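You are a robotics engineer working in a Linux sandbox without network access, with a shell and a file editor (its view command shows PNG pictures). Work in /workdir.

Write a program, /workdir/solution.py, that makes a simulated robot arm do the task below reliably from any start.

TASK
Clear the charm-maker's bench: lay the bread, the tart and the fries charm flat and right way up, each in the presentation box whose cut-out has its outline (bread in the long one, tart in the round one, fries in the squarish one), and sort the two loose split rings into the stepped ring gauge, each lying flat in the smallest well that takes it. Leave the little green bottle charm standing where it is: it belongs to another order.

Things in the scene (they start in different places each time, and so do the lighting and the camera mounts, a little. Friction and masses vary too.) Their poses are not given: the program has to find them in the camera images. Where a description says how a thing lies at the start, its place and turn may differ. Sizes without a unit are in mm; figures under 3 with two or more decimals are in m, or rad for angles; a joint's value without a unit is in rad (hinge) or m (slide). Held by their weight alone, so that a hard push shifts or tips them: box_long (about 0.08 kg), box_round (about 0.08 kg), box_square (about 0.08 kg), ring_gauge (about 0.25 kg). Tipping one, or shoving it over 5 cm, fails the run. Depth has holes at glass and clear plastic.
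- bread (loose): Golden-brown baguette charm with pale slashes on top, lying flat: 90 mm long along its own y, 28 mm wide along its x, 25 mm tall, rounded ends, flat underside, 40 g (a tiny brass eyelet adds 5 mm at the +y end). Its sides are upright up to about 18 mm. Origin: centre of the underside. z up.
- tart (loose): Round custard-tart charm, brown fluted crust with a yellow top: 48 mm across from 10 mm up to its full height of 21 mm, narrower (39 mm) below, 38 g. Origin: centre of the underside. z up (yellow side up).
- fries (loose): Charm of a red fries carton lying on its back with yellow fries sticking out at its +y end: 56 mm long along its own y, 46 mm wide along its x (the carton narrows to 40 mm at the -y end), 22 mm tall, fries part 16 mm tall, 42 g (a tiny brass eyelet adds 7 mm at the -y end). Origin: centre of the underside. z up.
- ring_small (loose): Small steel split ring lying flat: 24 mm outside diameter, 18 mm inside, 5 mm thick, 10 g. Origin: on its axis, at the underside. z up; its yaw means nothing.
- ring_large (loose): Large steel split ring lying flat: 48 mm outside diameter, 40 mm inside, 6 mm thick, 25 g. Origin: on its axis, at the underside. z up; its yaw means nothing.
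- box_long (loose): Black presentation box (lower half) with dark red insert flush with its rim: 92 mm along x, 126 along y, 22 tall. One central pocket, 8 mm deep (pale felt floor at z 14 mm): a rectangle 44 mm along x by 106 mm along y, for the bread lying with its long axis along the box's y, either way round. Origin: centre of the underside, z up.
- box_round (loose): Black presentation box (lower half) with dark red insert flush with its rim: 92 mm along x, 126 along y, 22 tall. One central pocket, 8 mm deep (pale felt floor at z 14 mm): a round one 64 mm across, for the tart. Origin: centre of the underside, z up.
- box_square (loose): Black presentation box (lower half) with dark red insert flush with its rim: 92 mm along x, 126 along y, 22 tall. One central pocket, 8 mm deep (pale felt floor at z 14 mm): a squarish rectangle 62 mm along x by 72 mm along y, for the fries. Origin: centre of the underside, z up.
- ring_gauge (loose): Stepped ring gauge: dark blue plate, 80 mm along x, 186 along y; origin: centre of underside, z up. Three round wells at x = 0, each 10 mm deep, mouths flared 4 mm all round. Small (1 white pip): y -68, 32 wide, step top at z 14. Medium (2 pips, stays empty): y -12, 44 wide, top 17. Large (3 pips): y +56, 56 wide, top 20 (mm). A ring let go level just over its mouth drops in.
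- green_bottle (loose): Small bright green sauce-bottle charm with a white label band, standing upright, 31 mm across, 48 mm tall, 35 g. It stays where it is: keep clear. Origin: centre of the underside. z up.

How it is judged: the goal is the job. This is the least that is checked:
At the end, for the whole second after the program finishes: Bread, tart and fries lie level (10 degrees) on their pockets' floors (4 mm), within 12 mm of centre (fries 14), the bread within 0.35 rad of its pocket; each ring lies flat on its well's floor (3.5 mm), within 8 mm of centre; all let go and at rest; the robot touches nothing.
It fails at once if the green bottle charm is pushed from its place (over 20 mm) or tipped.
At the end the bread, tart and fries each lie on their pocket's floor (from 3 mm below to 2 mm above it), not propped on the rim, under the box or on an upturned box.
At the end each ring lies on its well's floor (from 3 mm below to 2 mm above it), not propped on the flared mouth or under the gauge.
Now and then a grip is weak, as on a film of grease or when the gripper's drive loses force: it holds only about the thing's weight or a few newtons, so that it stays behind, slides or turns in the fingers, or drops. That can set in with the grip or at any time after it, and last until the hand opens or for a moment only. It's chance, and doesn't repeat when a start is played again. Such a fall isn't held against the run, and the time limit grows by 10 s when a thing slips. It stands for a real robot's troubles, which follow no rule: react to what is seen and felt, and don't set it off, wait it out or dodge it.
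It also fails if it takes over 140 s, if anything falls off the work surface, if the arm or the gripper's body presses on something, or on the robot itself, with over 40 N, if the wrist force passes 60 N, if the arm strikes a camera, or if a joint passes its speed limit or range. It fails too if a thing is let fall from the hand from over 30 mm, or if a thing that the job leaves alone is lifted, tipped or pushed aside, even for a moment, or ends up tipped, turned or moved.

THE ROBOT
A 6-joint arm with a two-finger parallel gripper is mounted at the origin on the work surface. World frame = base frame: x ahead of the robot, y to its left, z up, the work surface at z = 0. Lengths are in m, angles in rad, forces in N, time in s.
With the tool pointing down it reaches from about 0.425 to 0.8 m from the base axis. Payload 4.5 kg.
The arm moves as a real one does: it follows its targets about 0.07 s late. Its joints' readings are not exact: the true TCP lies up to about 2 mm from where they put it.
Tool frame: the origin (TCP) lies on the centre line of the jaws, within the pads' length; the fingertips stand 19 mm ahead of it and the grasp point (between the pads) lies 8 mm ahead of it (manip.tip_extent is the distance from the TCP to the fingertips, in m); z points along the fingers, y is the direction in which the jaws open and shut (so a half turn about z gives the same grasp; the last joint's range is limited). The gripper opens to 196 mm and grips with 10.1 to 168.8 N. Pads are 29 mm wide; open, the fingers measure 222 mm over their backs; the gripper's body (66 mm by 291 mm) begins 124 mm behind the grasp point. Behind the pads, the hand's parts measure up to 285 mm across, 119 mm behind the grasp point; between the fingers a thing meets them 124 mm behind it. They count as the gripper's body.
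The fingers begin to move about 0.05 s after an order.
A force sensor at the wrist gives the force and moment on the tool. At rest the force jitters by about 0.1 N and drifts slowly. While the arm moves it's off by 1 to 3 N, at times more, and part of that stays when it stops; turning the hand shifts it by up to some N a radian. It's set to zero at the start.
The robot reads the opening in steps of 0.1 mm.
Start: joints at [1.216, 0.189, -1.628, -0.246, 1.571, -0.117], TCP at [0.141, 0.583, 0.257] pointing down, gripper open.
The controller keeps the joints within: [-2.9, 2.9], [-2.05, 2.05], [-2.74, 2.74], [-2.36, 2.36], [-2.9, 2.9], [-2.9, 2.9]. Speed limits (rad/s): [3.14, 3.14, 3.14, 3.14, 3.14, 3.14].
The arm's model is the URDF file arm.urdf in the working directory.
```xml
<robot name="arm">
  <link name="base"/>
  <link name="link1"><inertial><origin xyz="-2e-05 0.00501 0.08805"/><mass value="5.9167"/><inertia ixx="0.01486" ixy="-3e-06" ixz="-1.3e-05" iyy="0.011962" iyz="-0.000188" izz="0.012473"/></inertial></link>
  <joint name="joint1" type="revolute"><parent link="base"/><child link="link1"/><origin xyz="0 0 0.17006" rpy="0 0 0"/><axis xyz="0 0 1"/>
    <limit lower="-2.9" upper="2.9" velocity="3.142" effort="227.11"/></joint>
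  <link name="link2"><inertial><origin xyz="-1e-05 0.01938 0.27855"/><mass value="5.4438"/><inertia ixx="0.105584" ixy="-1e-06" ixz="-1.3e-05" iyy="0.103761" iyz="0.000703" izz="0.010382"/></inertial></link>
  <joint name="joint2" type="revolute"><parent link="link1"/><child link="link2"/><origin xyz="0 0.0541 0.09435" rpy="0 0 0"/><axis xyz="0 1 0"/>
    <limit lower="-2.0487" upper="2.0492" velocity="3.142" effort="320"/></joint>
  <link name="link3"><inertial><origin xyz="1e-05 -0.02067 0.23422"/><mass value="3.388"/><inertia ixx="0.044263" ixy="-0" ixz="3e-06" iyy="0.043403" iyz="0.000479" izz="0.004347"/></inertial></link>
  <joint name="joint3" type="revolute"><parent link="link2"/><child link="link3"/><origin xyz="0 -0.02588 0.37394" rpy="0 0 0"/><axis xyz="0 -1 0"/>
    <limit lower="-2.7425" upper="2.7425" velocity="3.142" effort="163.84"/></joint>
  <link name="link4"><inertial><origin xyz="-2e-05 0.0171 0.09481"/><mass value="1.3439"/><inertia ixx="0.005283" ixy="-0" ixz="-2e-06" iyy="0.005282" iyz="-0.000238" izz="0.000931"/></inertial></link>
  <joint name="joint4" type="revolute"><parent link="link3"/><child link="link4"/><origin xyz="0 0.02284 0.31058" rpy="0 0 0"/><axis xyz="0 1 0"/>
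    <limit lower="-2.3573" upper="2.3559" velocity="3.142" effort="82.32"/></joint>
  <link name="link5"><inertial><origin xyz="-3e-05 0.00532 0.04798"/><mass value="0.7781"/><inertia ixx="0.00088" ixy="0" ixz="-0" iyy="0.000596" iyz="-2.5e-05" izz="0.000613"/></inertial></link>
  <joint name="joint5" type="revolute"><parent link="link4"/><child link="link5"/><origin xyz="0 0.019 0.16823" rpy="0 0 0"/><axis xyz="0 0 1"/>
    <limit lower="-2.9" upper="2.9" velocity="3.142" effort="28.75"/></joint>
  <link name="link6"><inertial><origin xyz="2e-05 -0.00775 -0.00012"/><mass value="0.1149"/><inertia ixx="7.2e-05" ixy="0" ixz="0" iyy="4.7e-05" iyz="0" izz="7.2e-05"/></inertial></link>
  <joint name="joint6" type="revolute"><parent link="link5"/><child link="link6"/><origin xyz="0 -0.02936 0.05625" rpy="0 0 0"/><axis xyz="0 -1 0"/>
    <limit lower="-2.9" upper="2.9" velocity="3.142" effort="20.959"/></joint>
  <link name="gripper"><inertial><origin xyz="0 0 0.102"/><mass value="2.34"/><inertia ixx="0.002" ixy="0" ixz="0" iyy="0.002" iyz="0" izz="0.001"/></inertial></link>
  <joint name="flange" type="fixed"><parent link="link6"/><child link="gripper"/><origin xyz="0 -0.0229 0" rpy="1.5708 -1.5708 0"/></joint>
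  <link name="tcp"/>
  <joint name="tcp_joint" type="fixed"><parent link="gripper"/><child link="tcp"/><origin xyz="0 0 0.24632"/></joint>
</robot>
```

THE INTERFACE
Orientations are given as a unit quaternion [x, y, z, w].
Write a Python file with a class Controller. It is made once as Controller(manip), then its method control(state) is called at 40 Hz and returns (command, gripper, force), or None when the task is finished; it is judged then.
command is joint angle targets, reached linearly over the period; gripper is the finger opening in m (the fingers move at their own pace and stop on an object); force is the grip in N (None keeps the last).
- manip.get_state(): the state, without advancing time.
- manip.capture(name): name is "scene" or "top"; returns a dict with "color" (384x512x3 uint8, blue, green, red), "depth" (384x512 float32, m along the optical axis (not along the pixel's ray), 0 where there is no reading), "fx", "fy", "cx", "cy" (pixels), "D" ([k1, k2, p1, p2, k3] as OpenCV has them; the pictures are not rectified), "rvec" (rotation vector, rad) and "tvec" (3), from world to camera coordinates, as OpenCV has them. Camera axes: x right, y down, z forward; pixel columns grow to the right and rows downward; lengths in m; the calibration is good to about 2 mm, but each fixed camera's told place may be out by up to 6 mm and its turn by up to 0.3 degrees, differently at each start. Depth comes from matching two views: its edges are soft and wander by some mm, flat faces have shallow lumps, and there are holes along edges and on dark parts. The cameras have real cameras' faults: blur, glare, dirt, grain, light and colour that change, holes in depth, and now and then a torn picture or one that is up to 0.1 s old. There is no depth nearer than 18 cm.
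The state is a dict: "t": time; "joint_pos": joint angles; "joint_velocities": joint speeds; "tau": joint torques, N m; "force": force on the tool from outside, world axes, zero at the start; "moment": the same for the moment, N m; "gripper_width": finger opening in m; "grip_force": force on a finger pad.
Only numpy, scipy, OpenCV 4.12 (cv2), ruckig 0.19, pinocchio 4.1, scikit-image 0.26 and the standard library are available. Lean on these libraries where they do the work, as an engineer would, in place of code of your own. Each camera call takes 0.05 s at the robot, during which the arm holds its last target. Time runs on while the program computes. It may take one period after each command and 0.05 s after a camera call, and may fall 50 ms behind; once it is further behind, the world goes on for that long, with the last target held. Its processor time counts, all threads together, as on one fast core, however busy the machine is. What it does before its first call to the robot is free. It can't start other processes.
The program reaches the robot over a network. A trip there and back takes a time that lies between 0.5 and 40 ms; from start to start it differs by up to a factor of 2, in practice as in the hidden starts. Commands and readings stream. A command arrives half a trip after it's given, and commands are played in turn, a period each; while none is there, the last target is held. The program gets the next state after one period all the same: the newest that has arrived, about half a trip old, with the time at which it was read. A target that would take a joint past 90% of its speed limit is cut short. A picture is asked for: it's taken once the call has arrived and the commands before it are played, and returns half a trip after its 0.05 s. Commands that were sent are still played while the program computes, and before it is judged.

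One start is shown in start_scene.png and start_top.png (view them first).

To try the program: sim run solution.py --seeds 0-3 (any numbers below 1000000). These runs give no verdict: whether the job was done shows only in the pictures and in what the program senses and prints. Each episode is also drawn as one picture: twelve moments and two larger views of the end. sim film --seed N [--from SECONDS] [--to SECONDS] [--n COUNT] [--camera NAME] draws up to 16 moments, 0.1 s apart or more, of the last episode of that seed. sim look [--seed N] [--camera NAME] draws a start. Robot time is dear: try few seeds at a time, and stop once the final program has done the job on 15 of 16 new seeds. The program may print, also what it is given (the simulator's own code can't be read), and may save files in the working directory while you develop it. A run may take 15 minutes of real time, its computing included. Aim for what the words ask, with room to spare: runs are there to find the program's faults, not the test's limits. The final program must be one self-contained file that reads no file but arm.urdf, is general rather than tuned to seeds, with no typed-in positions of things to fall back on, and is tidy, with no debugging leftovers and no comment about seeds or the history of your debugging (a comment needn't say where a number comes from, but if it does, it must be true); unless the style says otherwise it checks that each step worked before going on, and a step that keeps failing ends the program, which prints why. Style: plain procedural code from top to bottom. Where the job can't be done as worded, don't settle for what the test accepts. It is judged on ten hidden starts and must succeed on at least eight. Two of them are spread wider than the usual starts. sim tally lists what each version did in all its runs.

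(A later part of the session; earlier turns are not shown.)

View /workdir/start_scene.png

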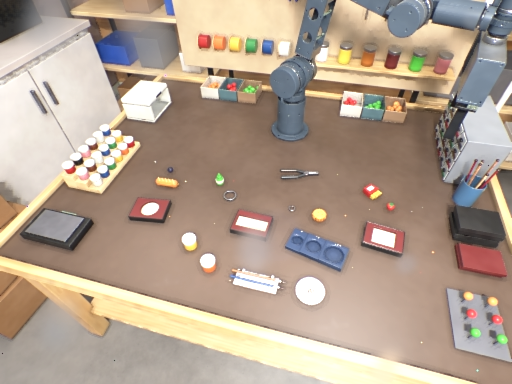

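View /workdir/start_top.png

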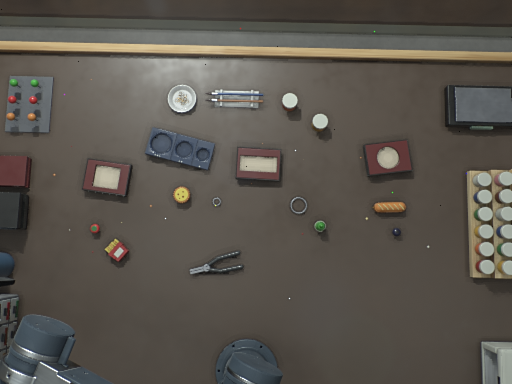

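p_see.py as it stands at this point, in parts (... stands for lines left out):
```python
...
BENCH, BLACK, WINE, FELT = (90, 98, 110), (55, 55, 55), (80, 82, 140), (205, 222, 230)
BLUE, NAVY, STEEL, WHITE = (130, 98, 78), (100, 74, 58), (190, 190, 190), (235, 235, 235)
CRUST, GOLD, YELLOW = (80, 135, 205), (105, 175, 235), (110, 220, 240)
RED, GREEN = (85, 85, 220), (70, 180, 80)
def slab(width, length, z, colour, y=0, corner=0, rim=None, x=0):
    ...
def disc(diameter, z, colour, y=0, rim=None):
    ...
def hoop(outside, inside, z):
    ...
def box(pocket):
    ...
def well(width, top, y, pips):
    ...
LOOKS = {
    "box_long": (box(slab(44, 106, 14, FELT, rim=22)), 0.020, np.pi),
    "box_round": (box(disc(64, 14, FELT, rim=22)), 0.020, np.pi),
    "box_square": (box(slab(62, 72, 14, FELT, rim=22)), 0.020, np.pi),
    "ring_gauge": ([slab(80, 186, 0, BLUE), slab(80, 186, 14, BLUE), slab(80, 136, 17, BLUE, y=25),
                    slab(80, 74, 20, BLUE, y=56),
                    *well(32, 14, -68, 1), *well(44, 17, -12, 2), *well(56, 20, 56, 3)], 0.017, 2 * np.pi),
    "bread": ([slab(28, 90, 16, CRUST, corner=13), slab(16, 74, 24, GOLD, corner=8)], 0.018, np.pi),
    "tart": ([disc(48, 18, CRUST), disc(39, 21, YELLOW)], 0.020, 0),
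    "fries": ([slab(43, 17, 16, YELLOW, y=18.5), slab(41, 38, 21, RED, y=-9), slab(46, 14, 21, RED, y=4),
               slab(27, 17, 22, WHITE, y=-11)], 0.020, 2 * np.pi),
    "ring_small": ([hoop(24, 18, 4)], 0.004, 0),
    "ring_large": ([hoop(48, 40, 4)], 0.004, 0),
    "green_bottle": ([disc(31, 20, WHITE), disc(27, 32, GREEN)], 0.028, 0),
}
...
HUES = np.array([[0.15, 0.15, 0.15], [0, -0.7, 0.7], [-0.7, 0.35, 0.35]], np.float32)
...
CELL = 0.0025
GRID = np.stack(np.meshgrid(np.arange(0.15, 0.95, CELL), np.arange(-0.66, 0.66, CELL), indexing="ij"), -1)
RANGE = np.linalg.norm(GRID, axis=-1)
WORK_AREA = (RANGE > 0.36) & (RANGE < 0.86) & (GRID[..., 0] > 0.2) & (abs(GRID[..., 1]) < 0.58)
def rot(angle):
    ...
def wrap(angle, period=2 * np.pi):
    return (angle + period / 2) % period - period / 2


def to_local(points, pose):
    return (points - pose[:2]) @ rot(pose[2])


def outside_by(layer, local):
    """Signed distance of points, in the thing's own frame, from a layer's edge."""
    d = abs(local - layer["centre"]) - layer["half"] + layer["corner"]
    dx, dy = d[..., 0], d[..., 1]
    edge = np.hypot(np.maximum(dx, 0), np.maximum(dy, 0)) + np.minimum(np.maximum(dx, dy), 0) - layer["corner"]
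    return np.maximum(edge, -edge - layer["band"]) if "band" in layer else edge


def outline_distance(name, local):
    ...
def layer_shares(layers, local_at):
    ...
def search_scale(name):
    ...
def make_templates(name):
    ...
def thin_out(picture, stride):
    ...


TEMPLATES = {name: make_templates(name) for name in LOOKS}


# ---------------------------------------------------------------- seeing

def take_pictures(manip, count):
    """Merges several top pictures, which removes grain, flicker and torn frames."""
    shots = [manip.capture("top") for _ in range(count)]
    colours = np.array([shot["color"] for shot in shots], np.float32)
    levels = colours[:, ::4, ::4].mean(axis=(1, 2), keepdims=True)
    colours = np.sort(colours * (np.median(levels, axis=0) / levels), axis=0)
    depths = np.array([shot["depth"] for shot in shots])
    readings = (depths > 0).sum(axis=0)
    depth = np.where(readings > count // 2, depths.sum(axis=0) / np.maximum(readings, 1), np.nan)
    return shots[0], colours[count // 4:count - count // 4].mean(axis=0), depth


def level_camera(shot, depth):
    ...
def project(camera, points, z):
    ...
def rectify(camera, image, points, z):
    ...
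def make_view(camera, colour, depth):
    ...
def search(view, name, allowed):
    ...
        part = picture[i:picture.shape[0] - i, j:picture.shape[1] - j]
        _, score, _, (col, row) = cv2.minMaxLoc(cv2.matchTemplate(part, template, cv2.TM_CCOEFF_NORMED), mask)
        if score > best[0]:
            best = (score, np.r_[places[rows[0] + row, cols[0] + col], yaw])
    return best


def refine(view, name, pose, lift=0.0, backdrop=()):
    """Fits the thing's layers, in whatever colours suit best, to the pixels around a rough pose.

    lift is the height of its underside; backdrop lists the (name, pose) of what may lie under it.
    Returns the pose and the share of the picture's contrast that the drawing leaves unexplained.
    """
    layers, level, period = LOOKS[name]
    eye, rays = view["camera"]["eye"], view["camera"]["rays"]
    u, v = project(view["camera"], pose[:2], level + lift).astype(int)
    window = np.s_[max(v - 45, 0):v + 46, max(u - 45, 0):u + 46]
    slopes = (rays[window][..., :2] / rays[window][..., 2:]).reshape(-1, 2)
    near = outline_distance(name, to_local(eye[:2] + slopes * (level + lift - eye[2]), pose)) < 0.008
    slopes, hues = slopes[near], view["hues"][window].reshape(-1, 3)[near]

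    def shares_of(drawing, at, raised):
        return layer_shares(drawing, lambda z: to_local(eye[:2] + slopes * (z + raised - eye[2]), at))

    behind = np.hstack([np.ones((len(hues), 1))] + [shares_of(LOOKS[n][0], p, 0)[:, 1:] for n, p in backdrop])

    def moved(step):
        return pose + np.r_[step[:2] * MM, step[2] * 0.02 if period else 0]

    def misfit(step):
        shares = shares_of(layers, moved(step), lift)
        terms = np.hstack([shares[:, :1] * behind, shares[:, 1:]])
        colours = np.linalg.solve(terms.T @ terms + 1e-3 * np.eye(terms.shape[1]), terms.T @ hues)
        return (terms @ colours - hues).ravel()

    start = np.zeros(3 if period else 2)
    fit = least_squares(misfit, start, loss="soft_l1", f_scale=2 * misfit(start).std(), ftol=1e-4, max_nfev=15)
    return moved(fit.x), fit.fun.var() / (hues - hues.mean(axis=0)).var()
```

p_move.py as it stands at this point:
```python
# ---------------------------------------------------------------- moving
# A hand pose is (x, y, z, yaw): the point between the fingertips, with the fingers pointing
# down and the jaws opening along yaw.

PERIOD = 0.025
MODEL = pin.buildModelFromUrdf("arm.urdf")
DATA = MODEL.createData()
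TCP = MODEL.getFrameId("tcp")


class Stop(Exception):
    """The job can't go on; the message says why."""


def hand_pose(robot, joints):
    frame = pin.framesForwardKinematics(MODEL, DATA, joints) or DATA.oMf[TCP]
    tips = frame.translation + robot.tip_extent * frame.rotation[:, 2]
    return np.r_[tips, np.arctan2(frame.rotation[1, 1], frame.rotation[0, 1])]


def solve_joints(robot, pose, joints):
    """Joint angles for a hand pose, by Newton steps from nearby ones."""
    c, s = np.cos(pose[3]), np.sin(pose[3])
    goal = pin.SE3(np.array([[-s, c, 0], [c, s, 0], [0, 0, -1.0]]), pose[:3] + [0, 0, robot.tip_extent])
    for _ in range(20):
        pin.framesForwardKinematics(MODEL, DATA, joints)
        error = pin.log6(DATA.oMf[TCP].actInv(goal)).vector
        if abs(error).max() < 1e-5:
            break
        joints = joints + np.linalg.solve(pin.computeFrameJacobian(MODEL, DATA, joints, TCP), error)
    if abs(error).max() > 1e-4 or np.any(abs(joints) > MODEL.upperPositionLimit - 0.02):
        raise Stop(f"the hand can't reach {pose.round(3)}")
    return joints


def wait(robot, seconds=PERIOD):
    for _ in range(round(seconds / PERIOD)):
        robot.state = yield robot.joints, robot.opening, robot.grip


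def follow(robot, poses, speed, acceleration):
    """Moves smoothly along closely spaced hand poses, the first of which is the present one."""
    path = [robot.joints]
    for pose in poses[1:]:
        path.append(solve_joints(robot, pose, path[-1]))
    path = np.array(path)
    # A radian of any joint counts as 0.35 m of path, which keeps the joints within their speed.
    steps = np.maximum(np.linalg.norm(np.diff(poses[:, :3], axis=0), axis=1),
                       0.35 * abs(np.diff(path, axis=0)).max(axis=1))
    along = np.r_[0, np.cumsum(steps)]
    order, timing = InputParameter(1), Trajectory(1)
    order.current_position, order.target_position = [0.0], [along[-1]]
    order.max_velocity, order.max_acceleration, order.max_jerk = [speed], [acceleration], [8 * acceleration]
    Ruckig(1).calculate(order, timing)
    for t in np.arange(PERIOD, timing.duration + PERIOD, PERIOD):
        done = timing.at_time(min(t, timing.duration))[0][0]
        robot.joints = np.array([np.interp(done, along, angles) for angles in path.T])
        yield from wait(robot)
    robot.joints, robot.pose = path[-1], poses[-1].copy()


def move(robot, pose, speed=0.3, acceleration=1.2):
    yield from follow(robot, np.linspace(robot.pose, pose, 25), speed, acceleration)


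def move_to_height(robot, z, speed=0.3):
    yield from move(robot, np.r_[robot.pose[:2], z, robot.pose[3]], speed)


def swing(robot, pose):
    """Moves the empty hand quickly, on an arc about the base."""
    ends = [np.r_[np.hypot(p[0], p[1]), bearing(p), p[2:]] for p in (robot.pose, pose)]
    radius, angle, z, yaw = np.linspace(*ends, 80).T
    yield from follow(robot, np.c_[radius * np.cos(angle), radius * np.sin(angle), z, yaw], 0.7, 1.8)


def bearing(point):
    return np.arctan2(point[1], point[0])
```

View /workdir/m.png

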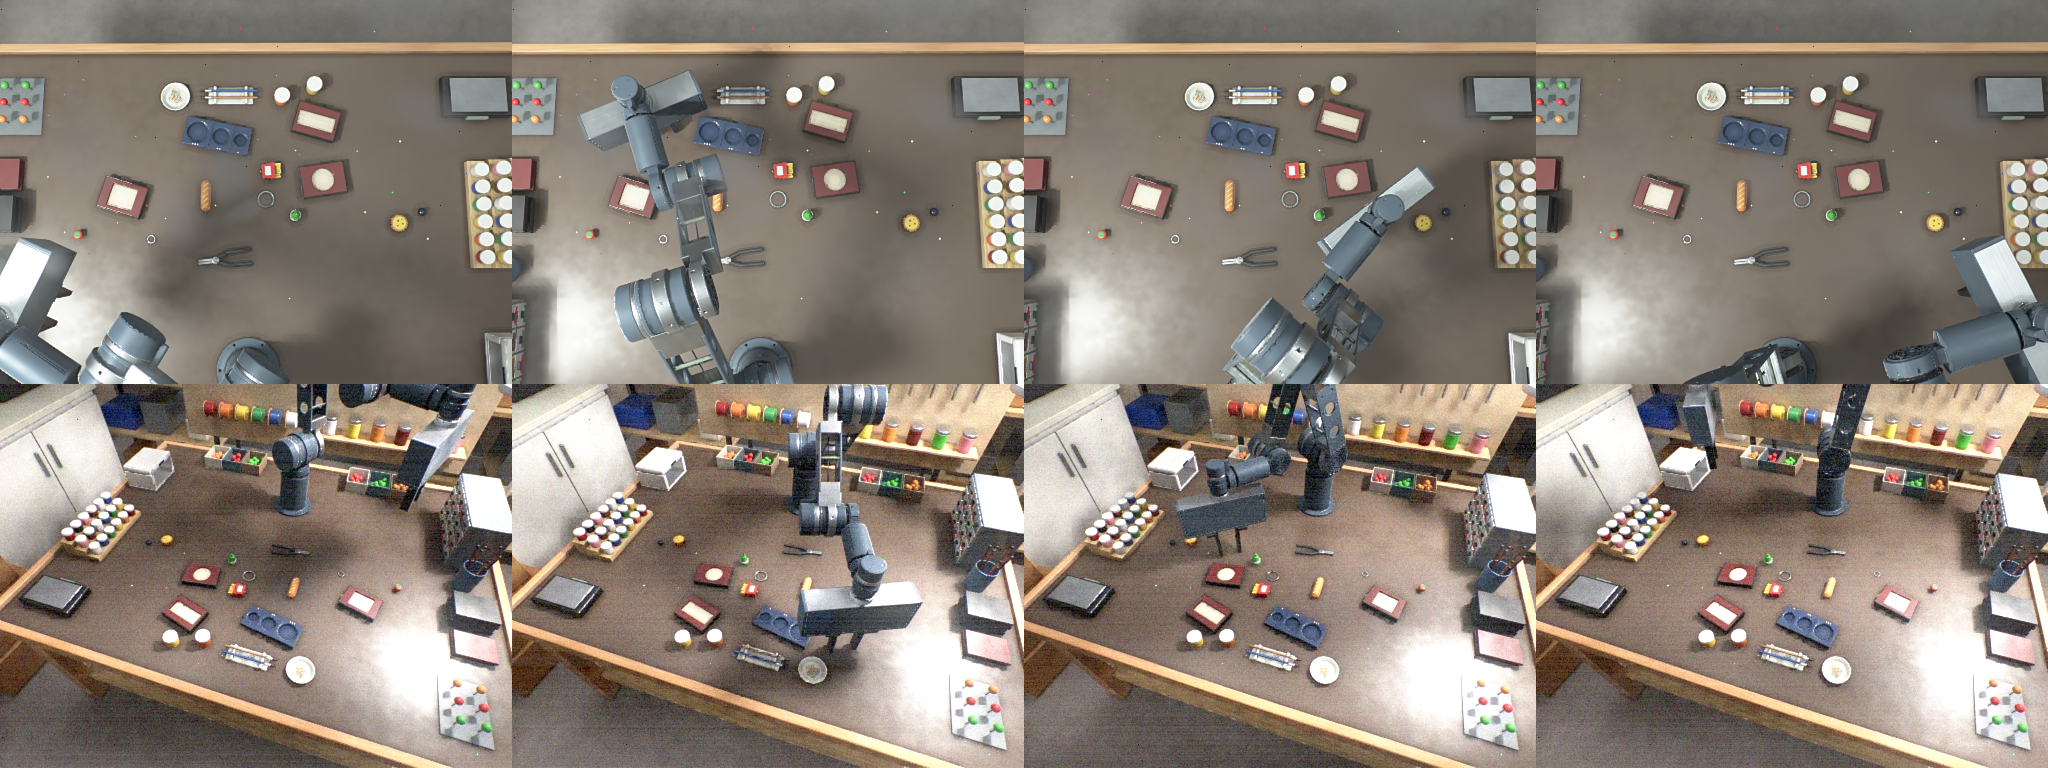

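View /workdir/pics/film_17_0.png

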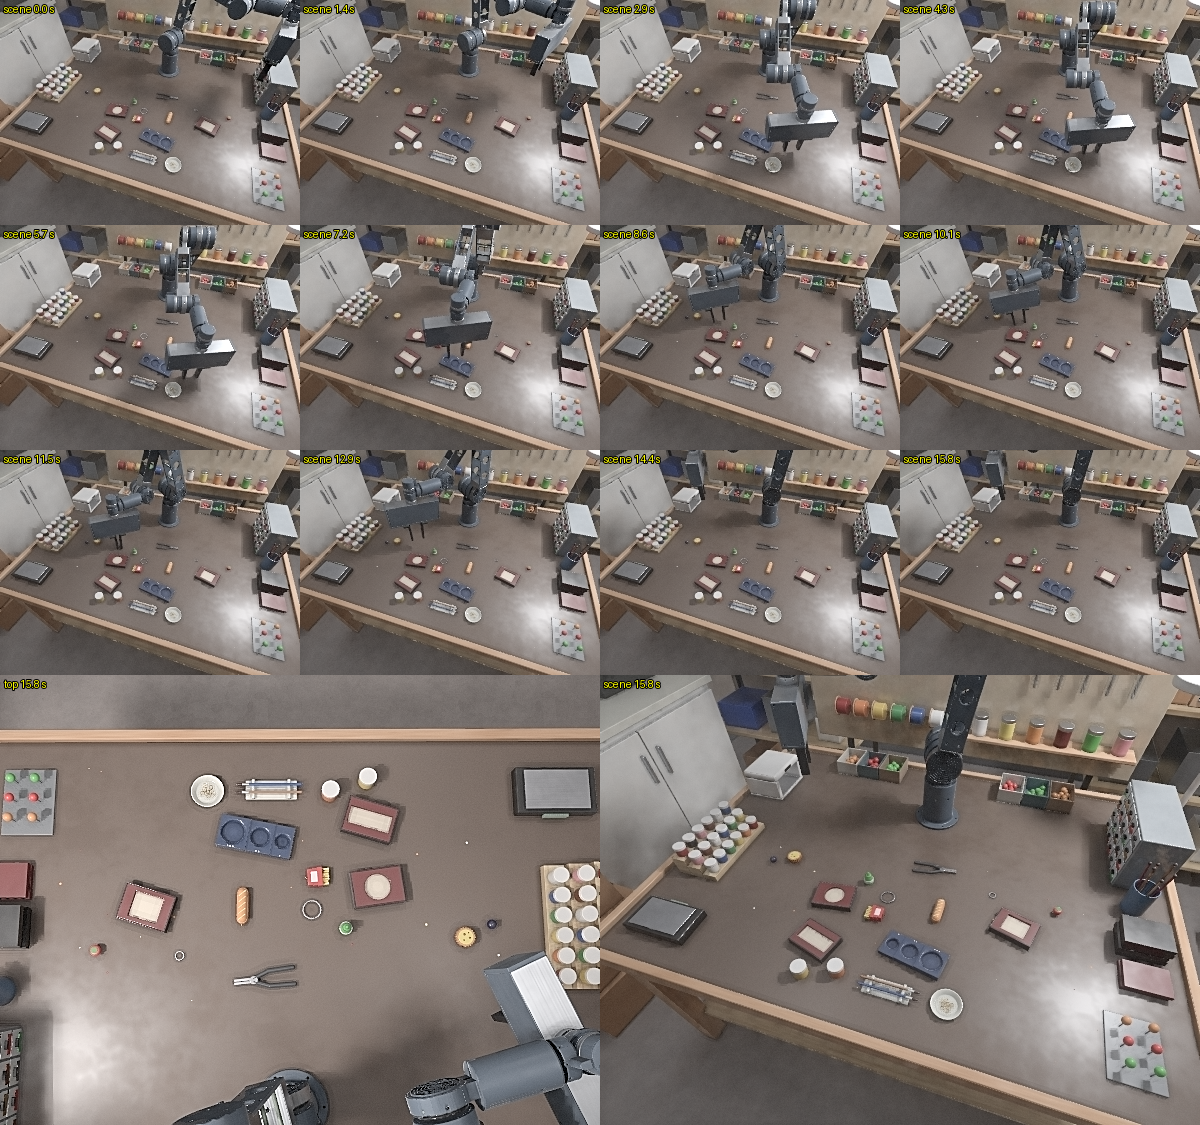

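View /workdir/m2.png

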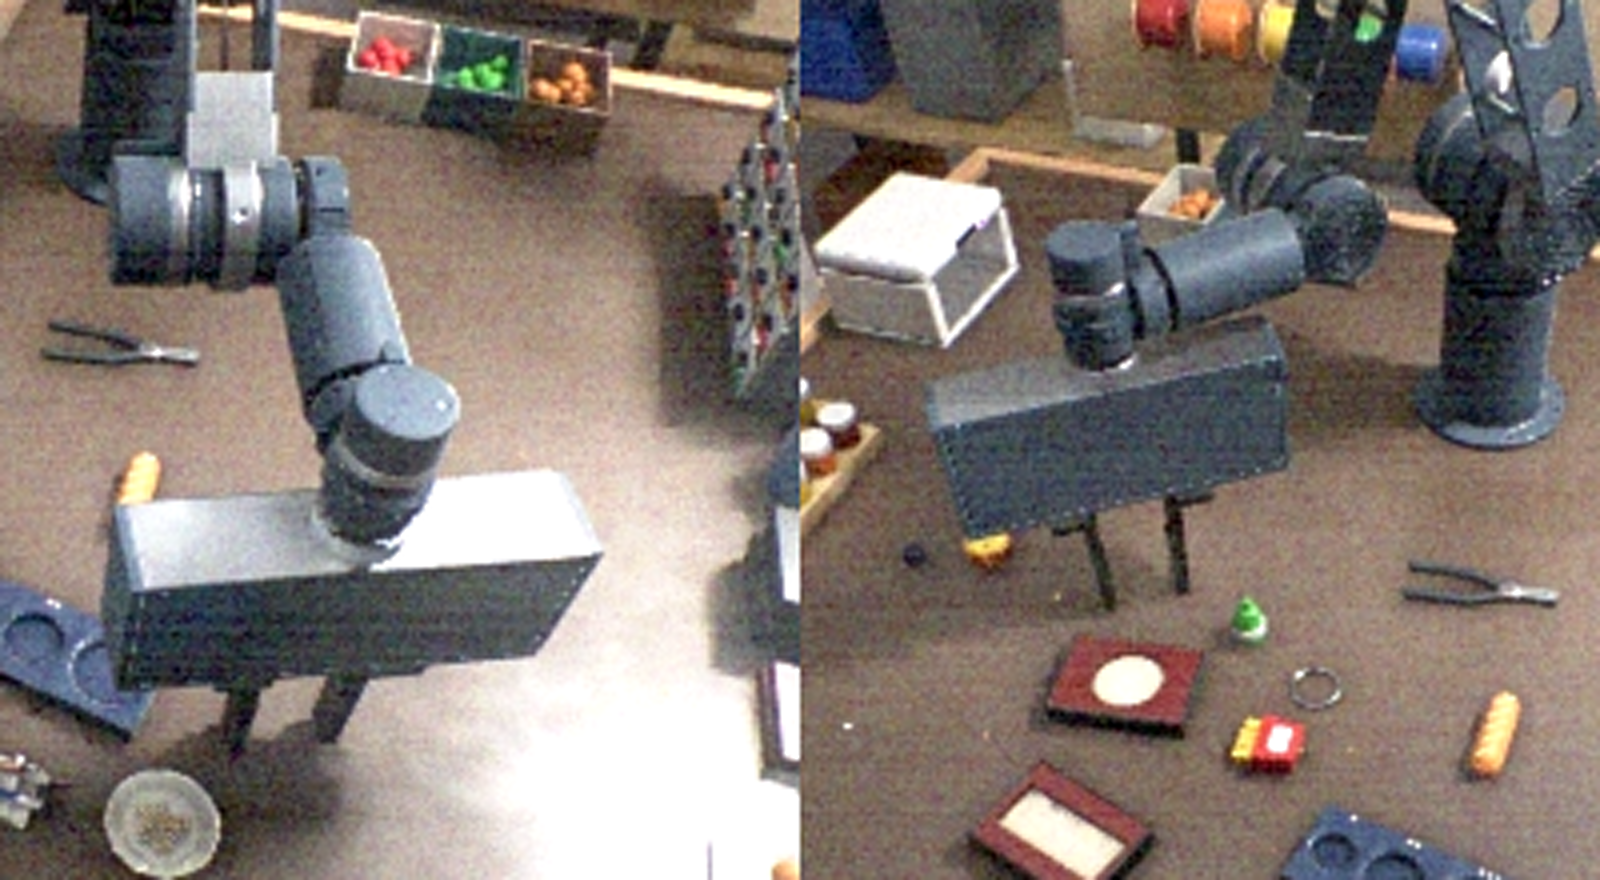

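```bash
cd /workdir; python3 - <<'E'
s=open('p_see.py').read()
s=s.replace('def refine(view, name, pose, lift=0.0, backdrop=()):','def refine(view, name, pose, lift=0.0, backdrop=(), covers=()):')
s=s.replace('''    lift is the height of its underside; backdrop lists the (name, pose) of what may lie under it.
''','''    lift is the height of its underside; backdrop and covers list the (name, pose) of what may
    lie under it and on it.
''')
s=s.replace('''    slopes, hues = slopes[near]''','''    for other, at in covers:
        spots = eye[:2] + slopes * (LOOKS[other][1] + 0.012 - eye[2])
        near &= outline_distance(other, to_local(spots, at)) > 0.004
    slopes, hues = slopes[near]''')
s=s.replace('''def outside_by(''','''def to_world(local, pose):
    return pose[:2] + local @ rot(pose[2]).T


def outside_by(''')
open('p_see.py','w').write(s)
s=open('p_move.py').read()
s=s.replace('''class Stop(Exception):
    """The job can't go on; the message says why."""


''','')
s=s.replace('''    frame = pin.framesForwardKinematics(MODEL, DATA, joints) or DATA.oMf[TCP]
''','''    pin.framesForwardKinematics(MODEL, DATA, joints)
    frame = DATA.oMf[TCP]
''')
s+='''def twist(pose):
    """Roughly the turn of the last joint that a hand pose needs."""
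    return pose[3] - bearing(pose) + np.pi / 2


def lower_until_touch(robot, floor, speed):
    """Lowers the hand, at most to the height floor. Returns the height of a contact, or None."""
    resting, pace = robot.state["force"][2], 0.0
    for _ in range(round(((robot.pose[2] - floor) / speed + 0.25) / PERIOD)):
        pace = min(pace + speed / 3, speed)
        robot.pose[2] = max(robot.pose[2] - pace * PERIOD, floor)
        robot.joints = solve_joints(robot, robot.pose, robot.joints)
        yield from wait(robot)
        if robot.state["force"][2] - resting > 4.0:
            contact = hand_pose(robot, robot.state["joint_pos"])[2]
            robot.pose[2] = contact + 0.0006
            robot.joints = solve_joints(robot, robot.pose, robot.joints)
            yield from wait(robot, 0.25)
            return contact
    return None


def set_jaws(robot, opening):
    """Orders an opening, waits until the fingers rest and returns the opening that they have."""
    robot.opening = opening
    yield from wait(robot, 0.15)
    widths = []
    while len(widths) < 4 or (np.ptp(widths[-4:]) > 0.0004 and len(widths) < 80):
        yield from wait(robot)
        widths.append(robot.state["gripper_width"])
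    return widths[-1]


def park(robot):
    """Takes the arm out of the top camera's view of the work, to the nearer side."""
    if robot.pose[2] < HOVER:
        yield from move_to_height(robot, HOVER)
    angle = np.copysign(1.35, robot.pose[1])
    yaw = robot.pose[3] + angle - bearing(robot.pose)
    yield from swing(robot, np.r_[0.47 * np.cos(angle), 0.47 * np.sin(angle), max(0.2, robot.pose[2]), yaw])
    yield from wait(robot, 0.1)


'''
s=s.replace('PERIOD = 0.025\n','PERIOD = 0.025\nHOVER = 0.08  # fingertip height that clears everything in the work area\n')
open('p_move.py','w').write(s)
s=open('p_head.py').read()
s=s.rstrip()+'''


class Stop(Exception):
    """The job can't go on; the message says why."""


class Retry(Exception):
    """This try at a thing has failed; the message says how."""


'''
open('p_head.py','w').write(s)
E
cat > p_job.py <<'E'
# ---------------------------------------------------------------- keeping track of the bench
# Poses of things are (x, y, yaw) as the camera sees them; to_arm() adds the learnt offset.

def task(holder, seat, across, along, top, grip_height, shift=0):
    """Where a thing goes and how it is gripped, in mm; shift makes room for its eyelet."""
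    return SimpleNamespace(holder=holder, seat=seat, across=across * MM, along=along * MM, top=top * MM,
                           grip_height=grip_height * MM, shift=shift * MM)


# The tart comes first: being round, it can be centred both ways to measure the camera's offset.
# Charms are gripped high enough for the fingertips to stay above a pocket's rim.
TASKS = {
    "tart": task("box_round", disc(64, 14, FELT, rim=22), 48, 48, 21, 11),
    "bread": task("box_long", slab(44, 106, 14, FELT, rim=22), 28, 90, 25, 11, shift=-2),
    "fries": task("box_square", slab(62, 72, 14, FELT, rim=22), 46, 56, 22, 11, shift=3),
    "ring_large": task("ring_gauge", disc(56, 10, BLUE, 56, rim=20), 48, 48, 6, 0.6),
    "ring_small": task("ring_gauge", disc(32, 4, BLUE, -68, rim=14), 24, 24, 5, 0.6),
}
BOXES = ["box_long", "box_round", "box_square"]
HOLDERS = BOXES + ["ring_gauge"]
RINGS = ["ring_large", "ring_small"]
LOOSE = ["green_bottle", *TASKS]
GOOD_MATCH = 0.5


def footprint(name):
    points = np.mgrid[-50:51, -50:51].reshape(2, -1).T * MM
    return points[outline_distance(name, points) <= 0]


FOOTPRINTS = {name: footprint(name) for name in LOOSE}


def around(pose, radius):
    return np.linalg.norm(GRID - pose[:2], axis=-1) < radius


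def overhang(world, name, pose):
    """How far a thing sticks out of its seat; negative when it is inside with room to spare."""
    job = TASKS[name]
    return outside_by(job.seat, to_local(to_world(FOOTPRINTS[name], pose), world.poses[job.holder])).max()


def holder_heights(world, points):
    heights = np.zeros(points.shape[:-1])
    for name in HOLDERS:
        near = np.linalg.norm(points - world.poses[name][:2], axis=-1) < 0.105
        local, tops = to_local(points[near], world.poses[name]), heights[near]
        for layer in LOOKS[name][0]:
            tops[outside_by(layer, local) < 0] = layer["heights"][0]
        heights[near] = tops
    return heights


def underside(world, name, pose):
    """The height at which a thing lies, judged by what is under it."""
    if name in TASKS and overhang(world, name, pose) < 0.001:
        return TASKS[name].seat["heights"][0]
    return holder_heights(world, to_world(FOOTPRINTS[name], pose)).mean()


def terrain(world, without):
    """Map of the height of everything but one thing: known things as drawn, clutter as measured."""
    camera = world.view["camera"]
    measured = cv2.GaussianBlur(rectify(camera, world.view["height"], GRID, 0.015), (0, 0), 1)
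    hues = rectify(camera, world.view["hues"], GRID, 0.015)
    bench = cv2.resize(ndimage.median_filter(hues[::6, ::6], (9, 9, 1)), hues.shape[1::-1])
    odd = np.linalg.norm(cv2.GaussianBlur(hues - bench, (0, 0), 0.7), axis=-1) > 10
    clutter = np.where((measured > 0.010) | (odd & (measured > 0.005)), measured + 0.005, 0)
    heights = holder_heights(world, GRID)
    for name, pose in world.poses.items():
        near = around(pose, 0.12)
        distance = np.full(near.shape, 1.0)
        distance[near] = outline_distance(name, to_local(GRID[near], pose))
        clutter[distance < 0.012] = 0
        if name == "green_bottle":
            heights[distance < 0.008] = 0.048
        elif name in TASKS and name != without:
            heights[distance < 0.001] = underside(world, name, pose) + TASKS[name].top
    return np.maximum(heights, clutter)


def find_holders(world):
    """Finds the gauge and the boxes; which way round and which is which go by the best fit."""
    view, allowed = world.view, WORK_AREA.copy()
    score, pose = search(view, "ring_gauge", allowed)
    if score < 0.6:
        raise Retry("the ring gauge is not to be seen")
    ways = [refine(view, "ring_gauge", pose + [0, 0, turn]) for turn in (0, np.pi)]
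    world.poses["ring_gauge"] = min(ways, key=lambda fit: fit[1])[0]
    fits = []
    for name in BOXES:
        allowed &= ~around(pose, 0.08)
        score, pose = search(view, name, allowed)
        if score < 0.6:
            raise Retry("not all three boxes are to be seen")
        fits.append([refine(view, kind, pose) for kind in BOXES])
    for place, kind in zip(*linear_sum_assignment([[misfit for _, misfit in row] for row in fits])):
        world.poses[BOXES[kind]] = fits[place][kind][0]


def find_loose(world, name, expected):
    """Finds a loose thing: where it is expected or, failing a good match there, anywhere."""
    view, allowed = world.view, WORK_AREA.copy()
    for other in LOOSE:
        if other != name and other in world.poses:
            allowed &= ~around(world.poses[other], 0.012 if other in RINGS else 0.022)
    score, pose = search(view, name, allowed & around(expected, 0.015)) if expected is not None else (-1, None)
    if score < GOOD_MATCH + 0.1:
        score, pose = search(view, name, allowed)
    if score < GOOD_MATCH:
        raise Retry(f"{name} is not to be seen")
    backdrop = [(holder, world.poses[holder]) for holder in HOLDERS
                if outline_distance(holder, to_local(pose[:2], world.poses[holder])) < 0.05]
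    for _ in range(2):
        pose, _ = refine(view, name, pose, underside(world, name, pose), backdrop)
    if name == "bread":
        ends = to_world(np.array([[[0, 0.048], [0, -0.048]]]), pose)
        brass = rectify(view["camera"], view["hues"], ends, underside(world, name, pose) + 0.012)[0, :, 2]
        pose[2] += np.pi * np.argmax(brass)
    world.poses[name] = pose


def look(robot, world, expected):
    """Brings all poses up to date; expected says where moved things should now be."""
    for _ in range(4):
        shot, colour, depth = take_pictures(robot.manip, 6)
        camera = world.view["camera"] if world.view else level_camera(shot, depth)
        world.view = make_view(camera, colour, depth)
        try:
            if any(name not in world.poses for name in HOLDERS):
                find_holders(world)
            for name in LOOSE:
                find_loose(world, name, expected.get(name, world.poses.get(name)))
            covers = [(name, world.poses[name]) for name in TASKS]
            for name in HOLDERS:
                world.poses[name], _ = refine(world.view, name, world.poses[name], covers=covers)
            yield from wait(robot)
            return
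        except Retry as trouble:
            reason = trouble
            yield from wait(robot, 0.5)
    raise Stop(str(reason))


def offset_terms(point):
    """The camera's offset at a point is linear in a shift, a turn and a change of scale."""
    x, y = point[0] - 0.55, point[1]
    return np.array([[1, 0, -y, x], [0, 1, x, y]])


def to_arm(world, point):
    return point[:2] + offset_terms(point) @ world.offset


def learn_offset(world, seen, centrings):
    """Kalman update: along the jaws, a thing that they centred lies where the hand was."""
    for hand in centrings:
        direction = np.array([np.cos(hand[3]), np.sin(hand[3])])
        terms = direction @ offset_terms(seen)
        surprise = direction @ (hand[:2] - to_arm(world, seen))
        variance = terms @ world.doubt @ terms + 0.001 ** 2
        if surprise ** 2 < 16 * variance:
            gain = world.doubt @ terms / variance
            world.offset = world.offset + gain * surprise
            world.doubt = world.doubt - np.outer(gain, terms @ world.doubt)
    world.calibrated |= len(centrings) == 2


# ---------------------------------------------------------------- planning

FINGER = np.array([0.013, 0.029])  # thickness and width


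def plan_grasp(world, name, heights):
    """The grasp that leaves the fingers most room, both beside the thing and from its neighbours."""
    job, pose = TASKS[name], world.poses[name]
    base = underside(world, name, pose)
    near = around(pose, 0.1) & (heights > 0)
    points, tops = GRID[near], heights[near]
    if LOOKS[name][2]:
        ways = [(pose[2], job.across, 0.0), (pose[2] + np.pi / 2, job.along, 0.012)]
    else:
        ways = [(yaw, job.across, 0.0) for yaw in np.radians(np.arange(0, 180, 15))]
    levels = np.arange(base + job.grip_height, base + job.top - 0.003, 0.003)
    if name in RINGS and overhang(world, name, pose) < 0.008:
        # Jaws closing across the mouth take a propped ring or push it in, and miss a seated one.
        off_centre = pose[:2] - to_world(job.seat["centre"], world.poses[job.holder])
        return SimpleNamespace(at=np.r_[pose[:2], bearing(off_centre)], width=job.across, gap=0.006,
                               tips=job.seat["heights"][1] + 0.003, base=job.seat["heights"][1], probing=True)
    if name in RINGS:
        levels = base + np.array([0.002, 0.004, 0.008, 0.012])

    best, best_worth = None, -np.inf
    for yaw, width, handicap in ways:
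        for slide in (0, -0.006, 0.006):
            at = np.r_[to_world(np.array([0, slide]), np.r_[pose[:2], yaw]), yaw]
            local = abs(to_local(points, at))
            for gap in (0.012, 0.009, 0.006, 0.004):
                outer = width / 2 + gap + FINGER[0]
                beyond = np.maximum(np.maximum(local[:, 0] - outer, width / 2 - local[:, 0]), 0)
                distance = np.hypot(beyond, np.maximum(local[:, 1] - FINGER[1] / 2, 0))
                for tips in levels:
                    room = distance[tops > tips - 0.0015].min(initial=0.03)
                    worth = (min(room, gap) + 0.1 * room - handicap * 0.5 - abs(slide) * 0.6
                             - (tips - levels[0]) * 0.7 - 0.02 * (room < 0.002))
                    if worth > best_worth:
                        best_worth = worth
                        best = SimpleNamespace(at=at, width=width, gap=gap, tips=tips, base=base, room=room,
                                               probing=False)
    if best.room < 0.001:
        raise Stop(f"there is no room for the fingers beside {name}")
    return best


def plan_hand_poses(world, name, grasp):
    """The hand's (x, y, yaw), as the camera sees it, for picking a thing and for seating it."""
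    job, pose, holder = TASKS[name], world.poses[name], world.poses[TASKS[name].holder]
    seat = to_world(job.seat["centre"], holder)
    sweep = bearing(seat) - bearing(pose)
    if name == "tart":
        turn = 0.0  # so that the offset, not yet known, cancels between picking and placing
    else:
        turn = sweep + wrap(holder[2] - (grasp.at[2] if name in RINGS else pose[2]) - sweep, np.pi)
    centre = to_world(np.array([0, job.shift]), np.r_[seat, pose[2] + turn])
    middle = grasp.at[2] + (turn - sweep) / 2 - bearing(pose) + np.pi / 2
    yaw = grasp.at[2] + wrap(middle, np.pi) - middle
    return np.r_[grasp.at[:2], yaw], np.r_[centre + rot(turn) @ (grasp.at[:2] - pose[:2]), yaw + turn]


def plan_route(world, heights, start, end, hang):
    """Hand poses for carrying a thing that hangs below the fingertips, around others where it can."""
    coarse, places = ndimage.maximum_filter(heights, 4)[::4, ::4], GRID[::4, ::4]
    cost = 1 + 8 * ndimage.gaussian_filter(1.0 * (coarse > 0), 2)
    cost += 60 * ndimage.gaussian_filter(1.0 * (coarse > 0.03), 3)
    cost += 100 * np.exp(-(np.linalg.norm(places - world.poses["green_bottle"][:2], axis=-1) / 0.06) ** 2)
    cost += 100 * ((RANGE[::4, ::4] < 0.43) | (RANGE[::4, ::4] > 0.79))
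    first, last = (tuple(np.round((p[:2] - GRID[0, 0]) / (4 * CELL)).astype(int)) for p in (start, end))
    cells, _ = route_through_array(cost, first, last)
    corners = np.vstack([start[:2], places[tuple(np.transpose(cells))][1:-1], end[:2]])
    along = np.r_[0, np.cumsum(np.linalg.norm(np.diff(corners, axis=0), axis=1) + 1e-6)]
    stations = np.linspace(0, along[-1], max(round(along[-1] / 0.004), 30))
    route = np.column_stack([np.interp(stations, along, coordinate) for coordinate in corners.T])
    padded = np.pad(route, ((28, 28), (0, 0)), "reflect", reflect_type="odd")
    route = ndimage.gaussian_filter1d(padded, 7, axis=0)[28:-28]

    rows, cols = np.round((route - GRID[0, 0]) / CELL).astype(int).T
    reach = cv2.getStructuringElement(cv2.MORPH_ELLIPSE, (41, 41))
    below = np.maximum(cv2.dilate(heights, reach)[rows, cols], 0.022)
    z = ndimage.gaussian_filter1d(ndimage.maximum_filter1d(below, 29), 7) + 0.010 + hang
    return np.c_[[to_arm(world, point) for point in route], z, np.linspace(start[2], end[2], len(route))]


# ---------------------------------------------------------------- the job

GRIP = 15.0
TRIES = 5


def holding(robot, width):
    return robot.state["gripper_width"] > width - 0.005 and robot.state["grip_force"] > 0.5


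def pick(robot, world, name, grasp, start):
    """Grips a thing. Returns the opening on it and how far it hangs below the fingertips."""
    robot.opening = grasp.width + 2 * grasp.gap
    yield from swing(robot, np.r_[to_arm(world, start), HOVER, start[2]])
    yield from move_to_height(robot, grasp.base + TASKS[name].top + 0.006)
    if name in RINGS:
        contact = yield from lower_until_touch(robot, grasp.tips + 0.002, 0.012)
        if contact is None:
            contact = yield from lower_until_touch(robot, grasp.base - 0.004, 0.005)
        if contact is not None and contact > grasp.tips + 0.002:
            raise Retry("the fingers met something on the way down")
    elif (yield from lower_until_touch(robot, grasp.tips, 0.025)) is not None:
        raise Retry("the fingers met something on the way down")
    width = yield from set_jaws(robot, 0.0)
    if grasp.probing and width < 0.003:
        world.felt_seated.add(name)
    if not grasp.width - 0.007 < width < grasp.width + 0.009:
        raise Retry(f"the jaws closed to {width / MM:.0f} mm instead of {grasp.width / MM:.0f}")
    return width, TASKS[name].grip_height if name in RINGS else grasp.tips - grasp.base


def carry(robot, route, width):
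    yield from move(robot, route[0], 0.15, 0.8)
    yield from wait(robot, 0.1)
    if not holding(robot, width):
        raise Retry("it slipped out as it was lifted")
    yield from follow(robot, route, 0.3, 0.8)
    yield from wait(robot, 0.15)
    if not holding(robot, width):
        raise Retry("it slipped out on the way")


def put_down(robot, name, width, hang):
    """Lowers a charm onto its pocket's floor, or a ring to its well's mouth, and lets go.

    Returns the hand poses at which the jaws centred it where it now lies.
    """
    floor, rim = TASKS[name].seat["heights"]
    expected = max(floor + hang, rim)
    contact = yield from lower_until_touch(robot, expected + 0.003, 0.02)
    if contact is None:
        contact = yield from lower_until_touch(robot, expected - 0.004, 0.005)
    held = holding(robot, width)
    yield from set_jaws(robot, width + 0.012)
    if not held:
        raise Retry("it slipped out as it was lowered")
    if name in RINGS or contact is None:
        return []
    centrings = [robot.pose.copy()]
    if name == "tart":
        yield from set_jaws(robot, width + 0.026)
        yield from move(robot, robot.pose + [0, 0, 0.001, -np.copysign(np.pi / 2, twist(robot.pose))], 0.7, 1.8)
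        yield from wait(robot, 0.1)
        if abs((yield from set_jaws(robot, 0.0)) - width) < 0.003:
            centrings.append(robot.pose.copy())
        yield from set_jaws(robot, width + 0.012)
    return centrings


def let_go(robot, grasp):
    """Opens the jaws after a failed try, unless they are shut on nothing."""
    if robot.state["gripper_width"] > 0.003:
        yield from set_jaws(robot, max(robot.opening, robot.state["gripper_width"] + 2 * grasp.gap))


def try_once(robot, world, name):
    """One pick and place, and a look at what came of it."""
    heights = terrain(world, name)
    grasp = plan_grasp(world, name, heights)
    start, end = plan_hand_poses(world, name, grasp)
    expected, centrings = {}, []
    try:
        width, hang = yield from pick(robot, world, name, grasp, start)
        yield from carry(robot, plan_route(world, heights, start, end, hang), width)
        expected = {name: end}
        centrings = yield from put_down(robot, name, width, hang)
    except Retry as trouble:
        print(f"{robot.state['t']:.0f} s, {name}: {trouble}")
        yield from let_go(robot, grasp)
    yield from park(robot)
    yield from look(robot, world, expected)
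    learn_offset(world, world.poses[name], centrings)


def is_done(world, name):
    """A ring close to its well's wall might be propped on the flare, so that one must be felt."""
    sticks_out = overhang(world, name, world.poses[name])
    if name in RINGS:
        return sticks_out < (0.0015 if name in world.felt_seated else -0.0005)
    return sticks_out < -0.0005 and world.calibrated


def run(manip, state):
    robot = SimpleNamespace(manip=manip, tip_extent=manip.tip_extent, state=state, grip=GRIP,
                            joints=np.array(state["joint_pos"]), opening=0.07)
    robot.pose = hand_pose(robot, robot.joints)
    world = SimpleNamespace(view=None, poses={}, felt_seated=set(), calibrated=False, offset=np.zeros(4),
                            doubt=np.diag([0.005, 0.005, 0.003, 0.002]) ** 2)
    tries = dict.fromkeys(TASKS, 0)
    try:
        yield from park(robot)
        yield from look(robot, world, {})
        while pending := [name for name in TASKS if not is_done(world, name)]:
            name = pending[0]
            if tries[name] == TRIES:
                raise Stop(f"{name} is still not in its place after {TRIES} tries")
            tries[name] += 1
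            yield from try_once(robot, world, name)
            print(f"{robot.state['t']:.0f} s, {name}: {'in place' if is_done(world, name) else 'not in place'},",
                  f"{-overhang(world, name, world.poses[name]) / MM:.1f} mm inside its seat's edge")
        print("All five things are in place.")
    except Stop as reason:
        print(f"Stopped: {reason}.")


class Controller:
    def __init__(self, manip):
        self.manip, self.job = manip, None

    def control(self, state):
        try:
            if self.job is None:
                self.job = run(self.manip, state)
                return next(self.job)
            return self.job.send(state)
        except StopIteration:
            return None
E
cat > dbg_tail.py <<'E'

# ---- debug wrapper
import pickle, os, time
LOG=dict(states=[],looks=[])
def _wrapf(name, show):
    f=globals()[name]
    def g(*a,**k):
        r=f(*a,**k); show(a,r); return r
    globals()[name]=g
def _wrapg(name, show):
    f=globals()[name]
    def g(*a,**k):
        r=yield from f(*a,**k); show(a,r); return r
    globals()[name]=g
SC=[]
_wrapf('search',lambda a,r: SC.append('%s %.2f'%(a[1][-5:],r[0])))
_wrapf('take_pictures',lambda a,r: LOG['looks'].append(({k:v for k,v in r[0].items() if k not in('color','depth')},r[1].astype(np.float16),r[2].astype(np.float32))))
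def _l(a,r):
    print('   look t=%.1f'%a[0].state['t'],*SC); SC.clear(); LOG.setdefault('poses',[]).append({k:v.copy() for k,v in a[1].poses.items()})
_wrapg('look',_l)
_wrapf('plan_grasp',lambda a,r: print('   grasp',a[1],{k:(np.round(v,4).tolist()) for k,v in vars(r).items()}))
_wrapf('learn_offset',lambda a,r: a[2] and print('   offset',(a[0].offset*1e3).round(1),'resid',[round(1e3*np.array([np.cos(h[3]),np.sin(h[3])])@(h[:2]-to_arm(a[0],a[1])),1) for h in a[2]]))
_wrapg('lower_until_touch',lambda a,r: r is not None and print('   touch %.1f (floor %.1f v %.0f)'%(r*1e3,a[1]*1e3,a[2]*1e3)))
_wrapg('set_jaws',lambda a,r: a[1]==0 and print('   jaws %.1f f %.1f'%(r*1e3,a[0].state['grip_force'])))
_C=Controller
class Controller(_C):
    def control(s,st):
        r=_C.control(s,st)
        LOG['states'].append((st['t'],st['gripper_width'],st['grip_force'],*st['force'],*st['joint_pos'],r[1] if r else 0))
        if r is None:
            fn='data/r_%.6f.pkl'%abs(np.ravel(LOG['looks'][0][0]['tvec'])[0]); pickle.dump(LOG,open(fn,'wb')); print('FILE',fn)
        return r
E
cat > go.sh <<'E'
cat p_head.py p_see.py p_move.py p_job.py > solution.py
cat solution.py dbg_tail.py $2 > dbg.py
sim run dbg.py --seeds $1 > out.txt; cat out.txt
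awk '/^seed.*:/{if($3!="picture:"&&$2~/:/){s=$2; sub(":","",s)}} /FILE/{print "mv "$2" data/r"s".pkl"}' out.txt | sh
E
time sh go.sh 0
```

```text
seed 0: stopped at 2.65 s: the program stopped with an error, or used up its computing time (2.65 s, 1.49 s of it while the program computed)
  peaks (forces smoothed over 0.04 s; joint_speed as a share of its limit): {'wrist_N': 4.11, 'joint_speed': 0.33}
  printed:
    Traceback (most recent call last):
      File "/workdir/dbg.py", line 813, in control
        r=_C.control(s,st)
      File "/workdir/dbg.py", line 783, in control
        return self.job.send(state)
               ~~~~~~~~~~~~~^^^^^^^
      File "/workdir/dbg.py", line 766, in run
        yield from try_once(robot, world, name)
      File "/workdir/dbg.py", line 727, in try_once
        grasp = plan_grasp(world, name, heights)
      File "/workdir/dbg.py", line 793, in g
        r=f(*a,**k); show(a,r); return r
                     ~~~~^^^^^
      File "/workdir/dbg.py", line 806, in <lambda>
        _wrapf('plan_grasp',lambda a,r: print('   grasp',a[1],{k:(np.round(v,4).tolist()) for k,v in vars(r).items()}))
                                                                  ~~~~~~~~^^^^^
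    numpy._core._exceptions._UFuncOutputCastingError: Cannot cast ufunc 'multiply' output from dtype('float64') to dtype('bool') with casting rule 'same_kind'
       look t=2.6 gauge 0.92 _long 0.94 round 0.92 quare 0.94 ottle 0.93 tart 0.97 bread 0.95 fries 0.89 large 0.73 small 0.69
seed 0 drawn, picture: /workdir/pics/film_18_0.png
1 run

real	0m16.074s
user	0m0.048s
sys	0m0.027s
```

```bash
cd /workdir; sed -i 's/np.round(v,4)/np.round(v*1.,4)/' dbg_tail.py; wc -l p_*.py; time sh go.sh 0
```

```text
   29 p_head.py
  390 p_job.py
  121 p_move.py
  245 p_see.py
  785 total
seed 0: ran (56.63 s, 3.48 s of it while the program computed)
  peaks (forces smoothed over 0.04 s; joint_speed as a share of its limit): {'wrist_N': 11.98, 'joint_speed': 0.64}
  printed:
       look t=2.7 gauge 0.92 _long 0.94 round 0.92 quare 0.94 ottle 0.93 tart 0.97 bread 0.95 fries 0.89 large 0.73 small 0.69
       grasp tart {'at': [0.3982, -0.4205, 0.0], 'width': 0.048, 'gap': 0.012, 'tips': 0.011, 'base': 0.0, 'room': 0.03, 'probing': 0.0}
       jaws 47.5 f 15.0
       touch 24.9 (floor 21.0 v 5)
       jaws 47.4 f 15.0
       look t=16.3 ottle 0.93 tart 0.88 bread 0.94 fries 0.89 large 0.73 small 0.70
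       offset [-1.9  0.4 -0.2 -0. ] resid [np.float64(0.1), np.float64(-0.0)]
    16 s, tart: in place, 5.9 mm inside its seat's edge
       grasp bread {'at': [0.4779, 0.1191, 1.564], 'width': 0.028, 'gap': 0.012, 'tips': 0.011, 'base': 0.0, 'room': 0.03, 'probing': 0.0}
       jaws 27.9 f 15.0
       touch 25.3 (floor 21.0 v 5)
       look t=28.1 ottle 0.92 tart 0.89 bread 0.80 fries 0.89 large 0.73 small 0.70
       offset [-0.9  0.2 -0.6  0.6] resid [np.float64(-1.0)]
    28 s, bread: in place, 5.7 mm inside its seat's edge
       grasp fries {'at': [0.5485, -0.0676, 3.1892], 'width': 0.046, 'gap': 0.012, 'tips': 0.011, 'base': 0.0, 'room': 0.03, 'probing': 0.0}
       jaws 45.9 f 15.0
       touch 25.1 (floor 21.0 v 5)
       look t=39.8 ottle 0.93 tart 0.87 bread 0.78 fries 0.80 large 0.73 small 0.70
       offset [-2.4  0.8  4.4  1.9] resid [np.float64(-1.2)]
    40 s, fries: in place, 3.2 mm inside its seat's edge
       grasp ring_large {'at': [0.4689, -0.0508, 0.0], 'width': 0.048, 'gap': 0.012, 'tips': 0.002, 'base': 0.0, 'room': 0.03, 'probing': 0.0}
       touch 0.6 (floor -4.0 v 5)
       jaws 47.7 f 15.0
       touch 20.9 (floor 16.0 v 5)
    Stopped: ring_large is not to be seen.
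    FILE data/r_0.016209.pkl
seed 0 drawn, picture: /workdir/pics/film_19_0.png
1 run

real	2m9.224s
user	0m0.061s
sys	0m0.014s
```

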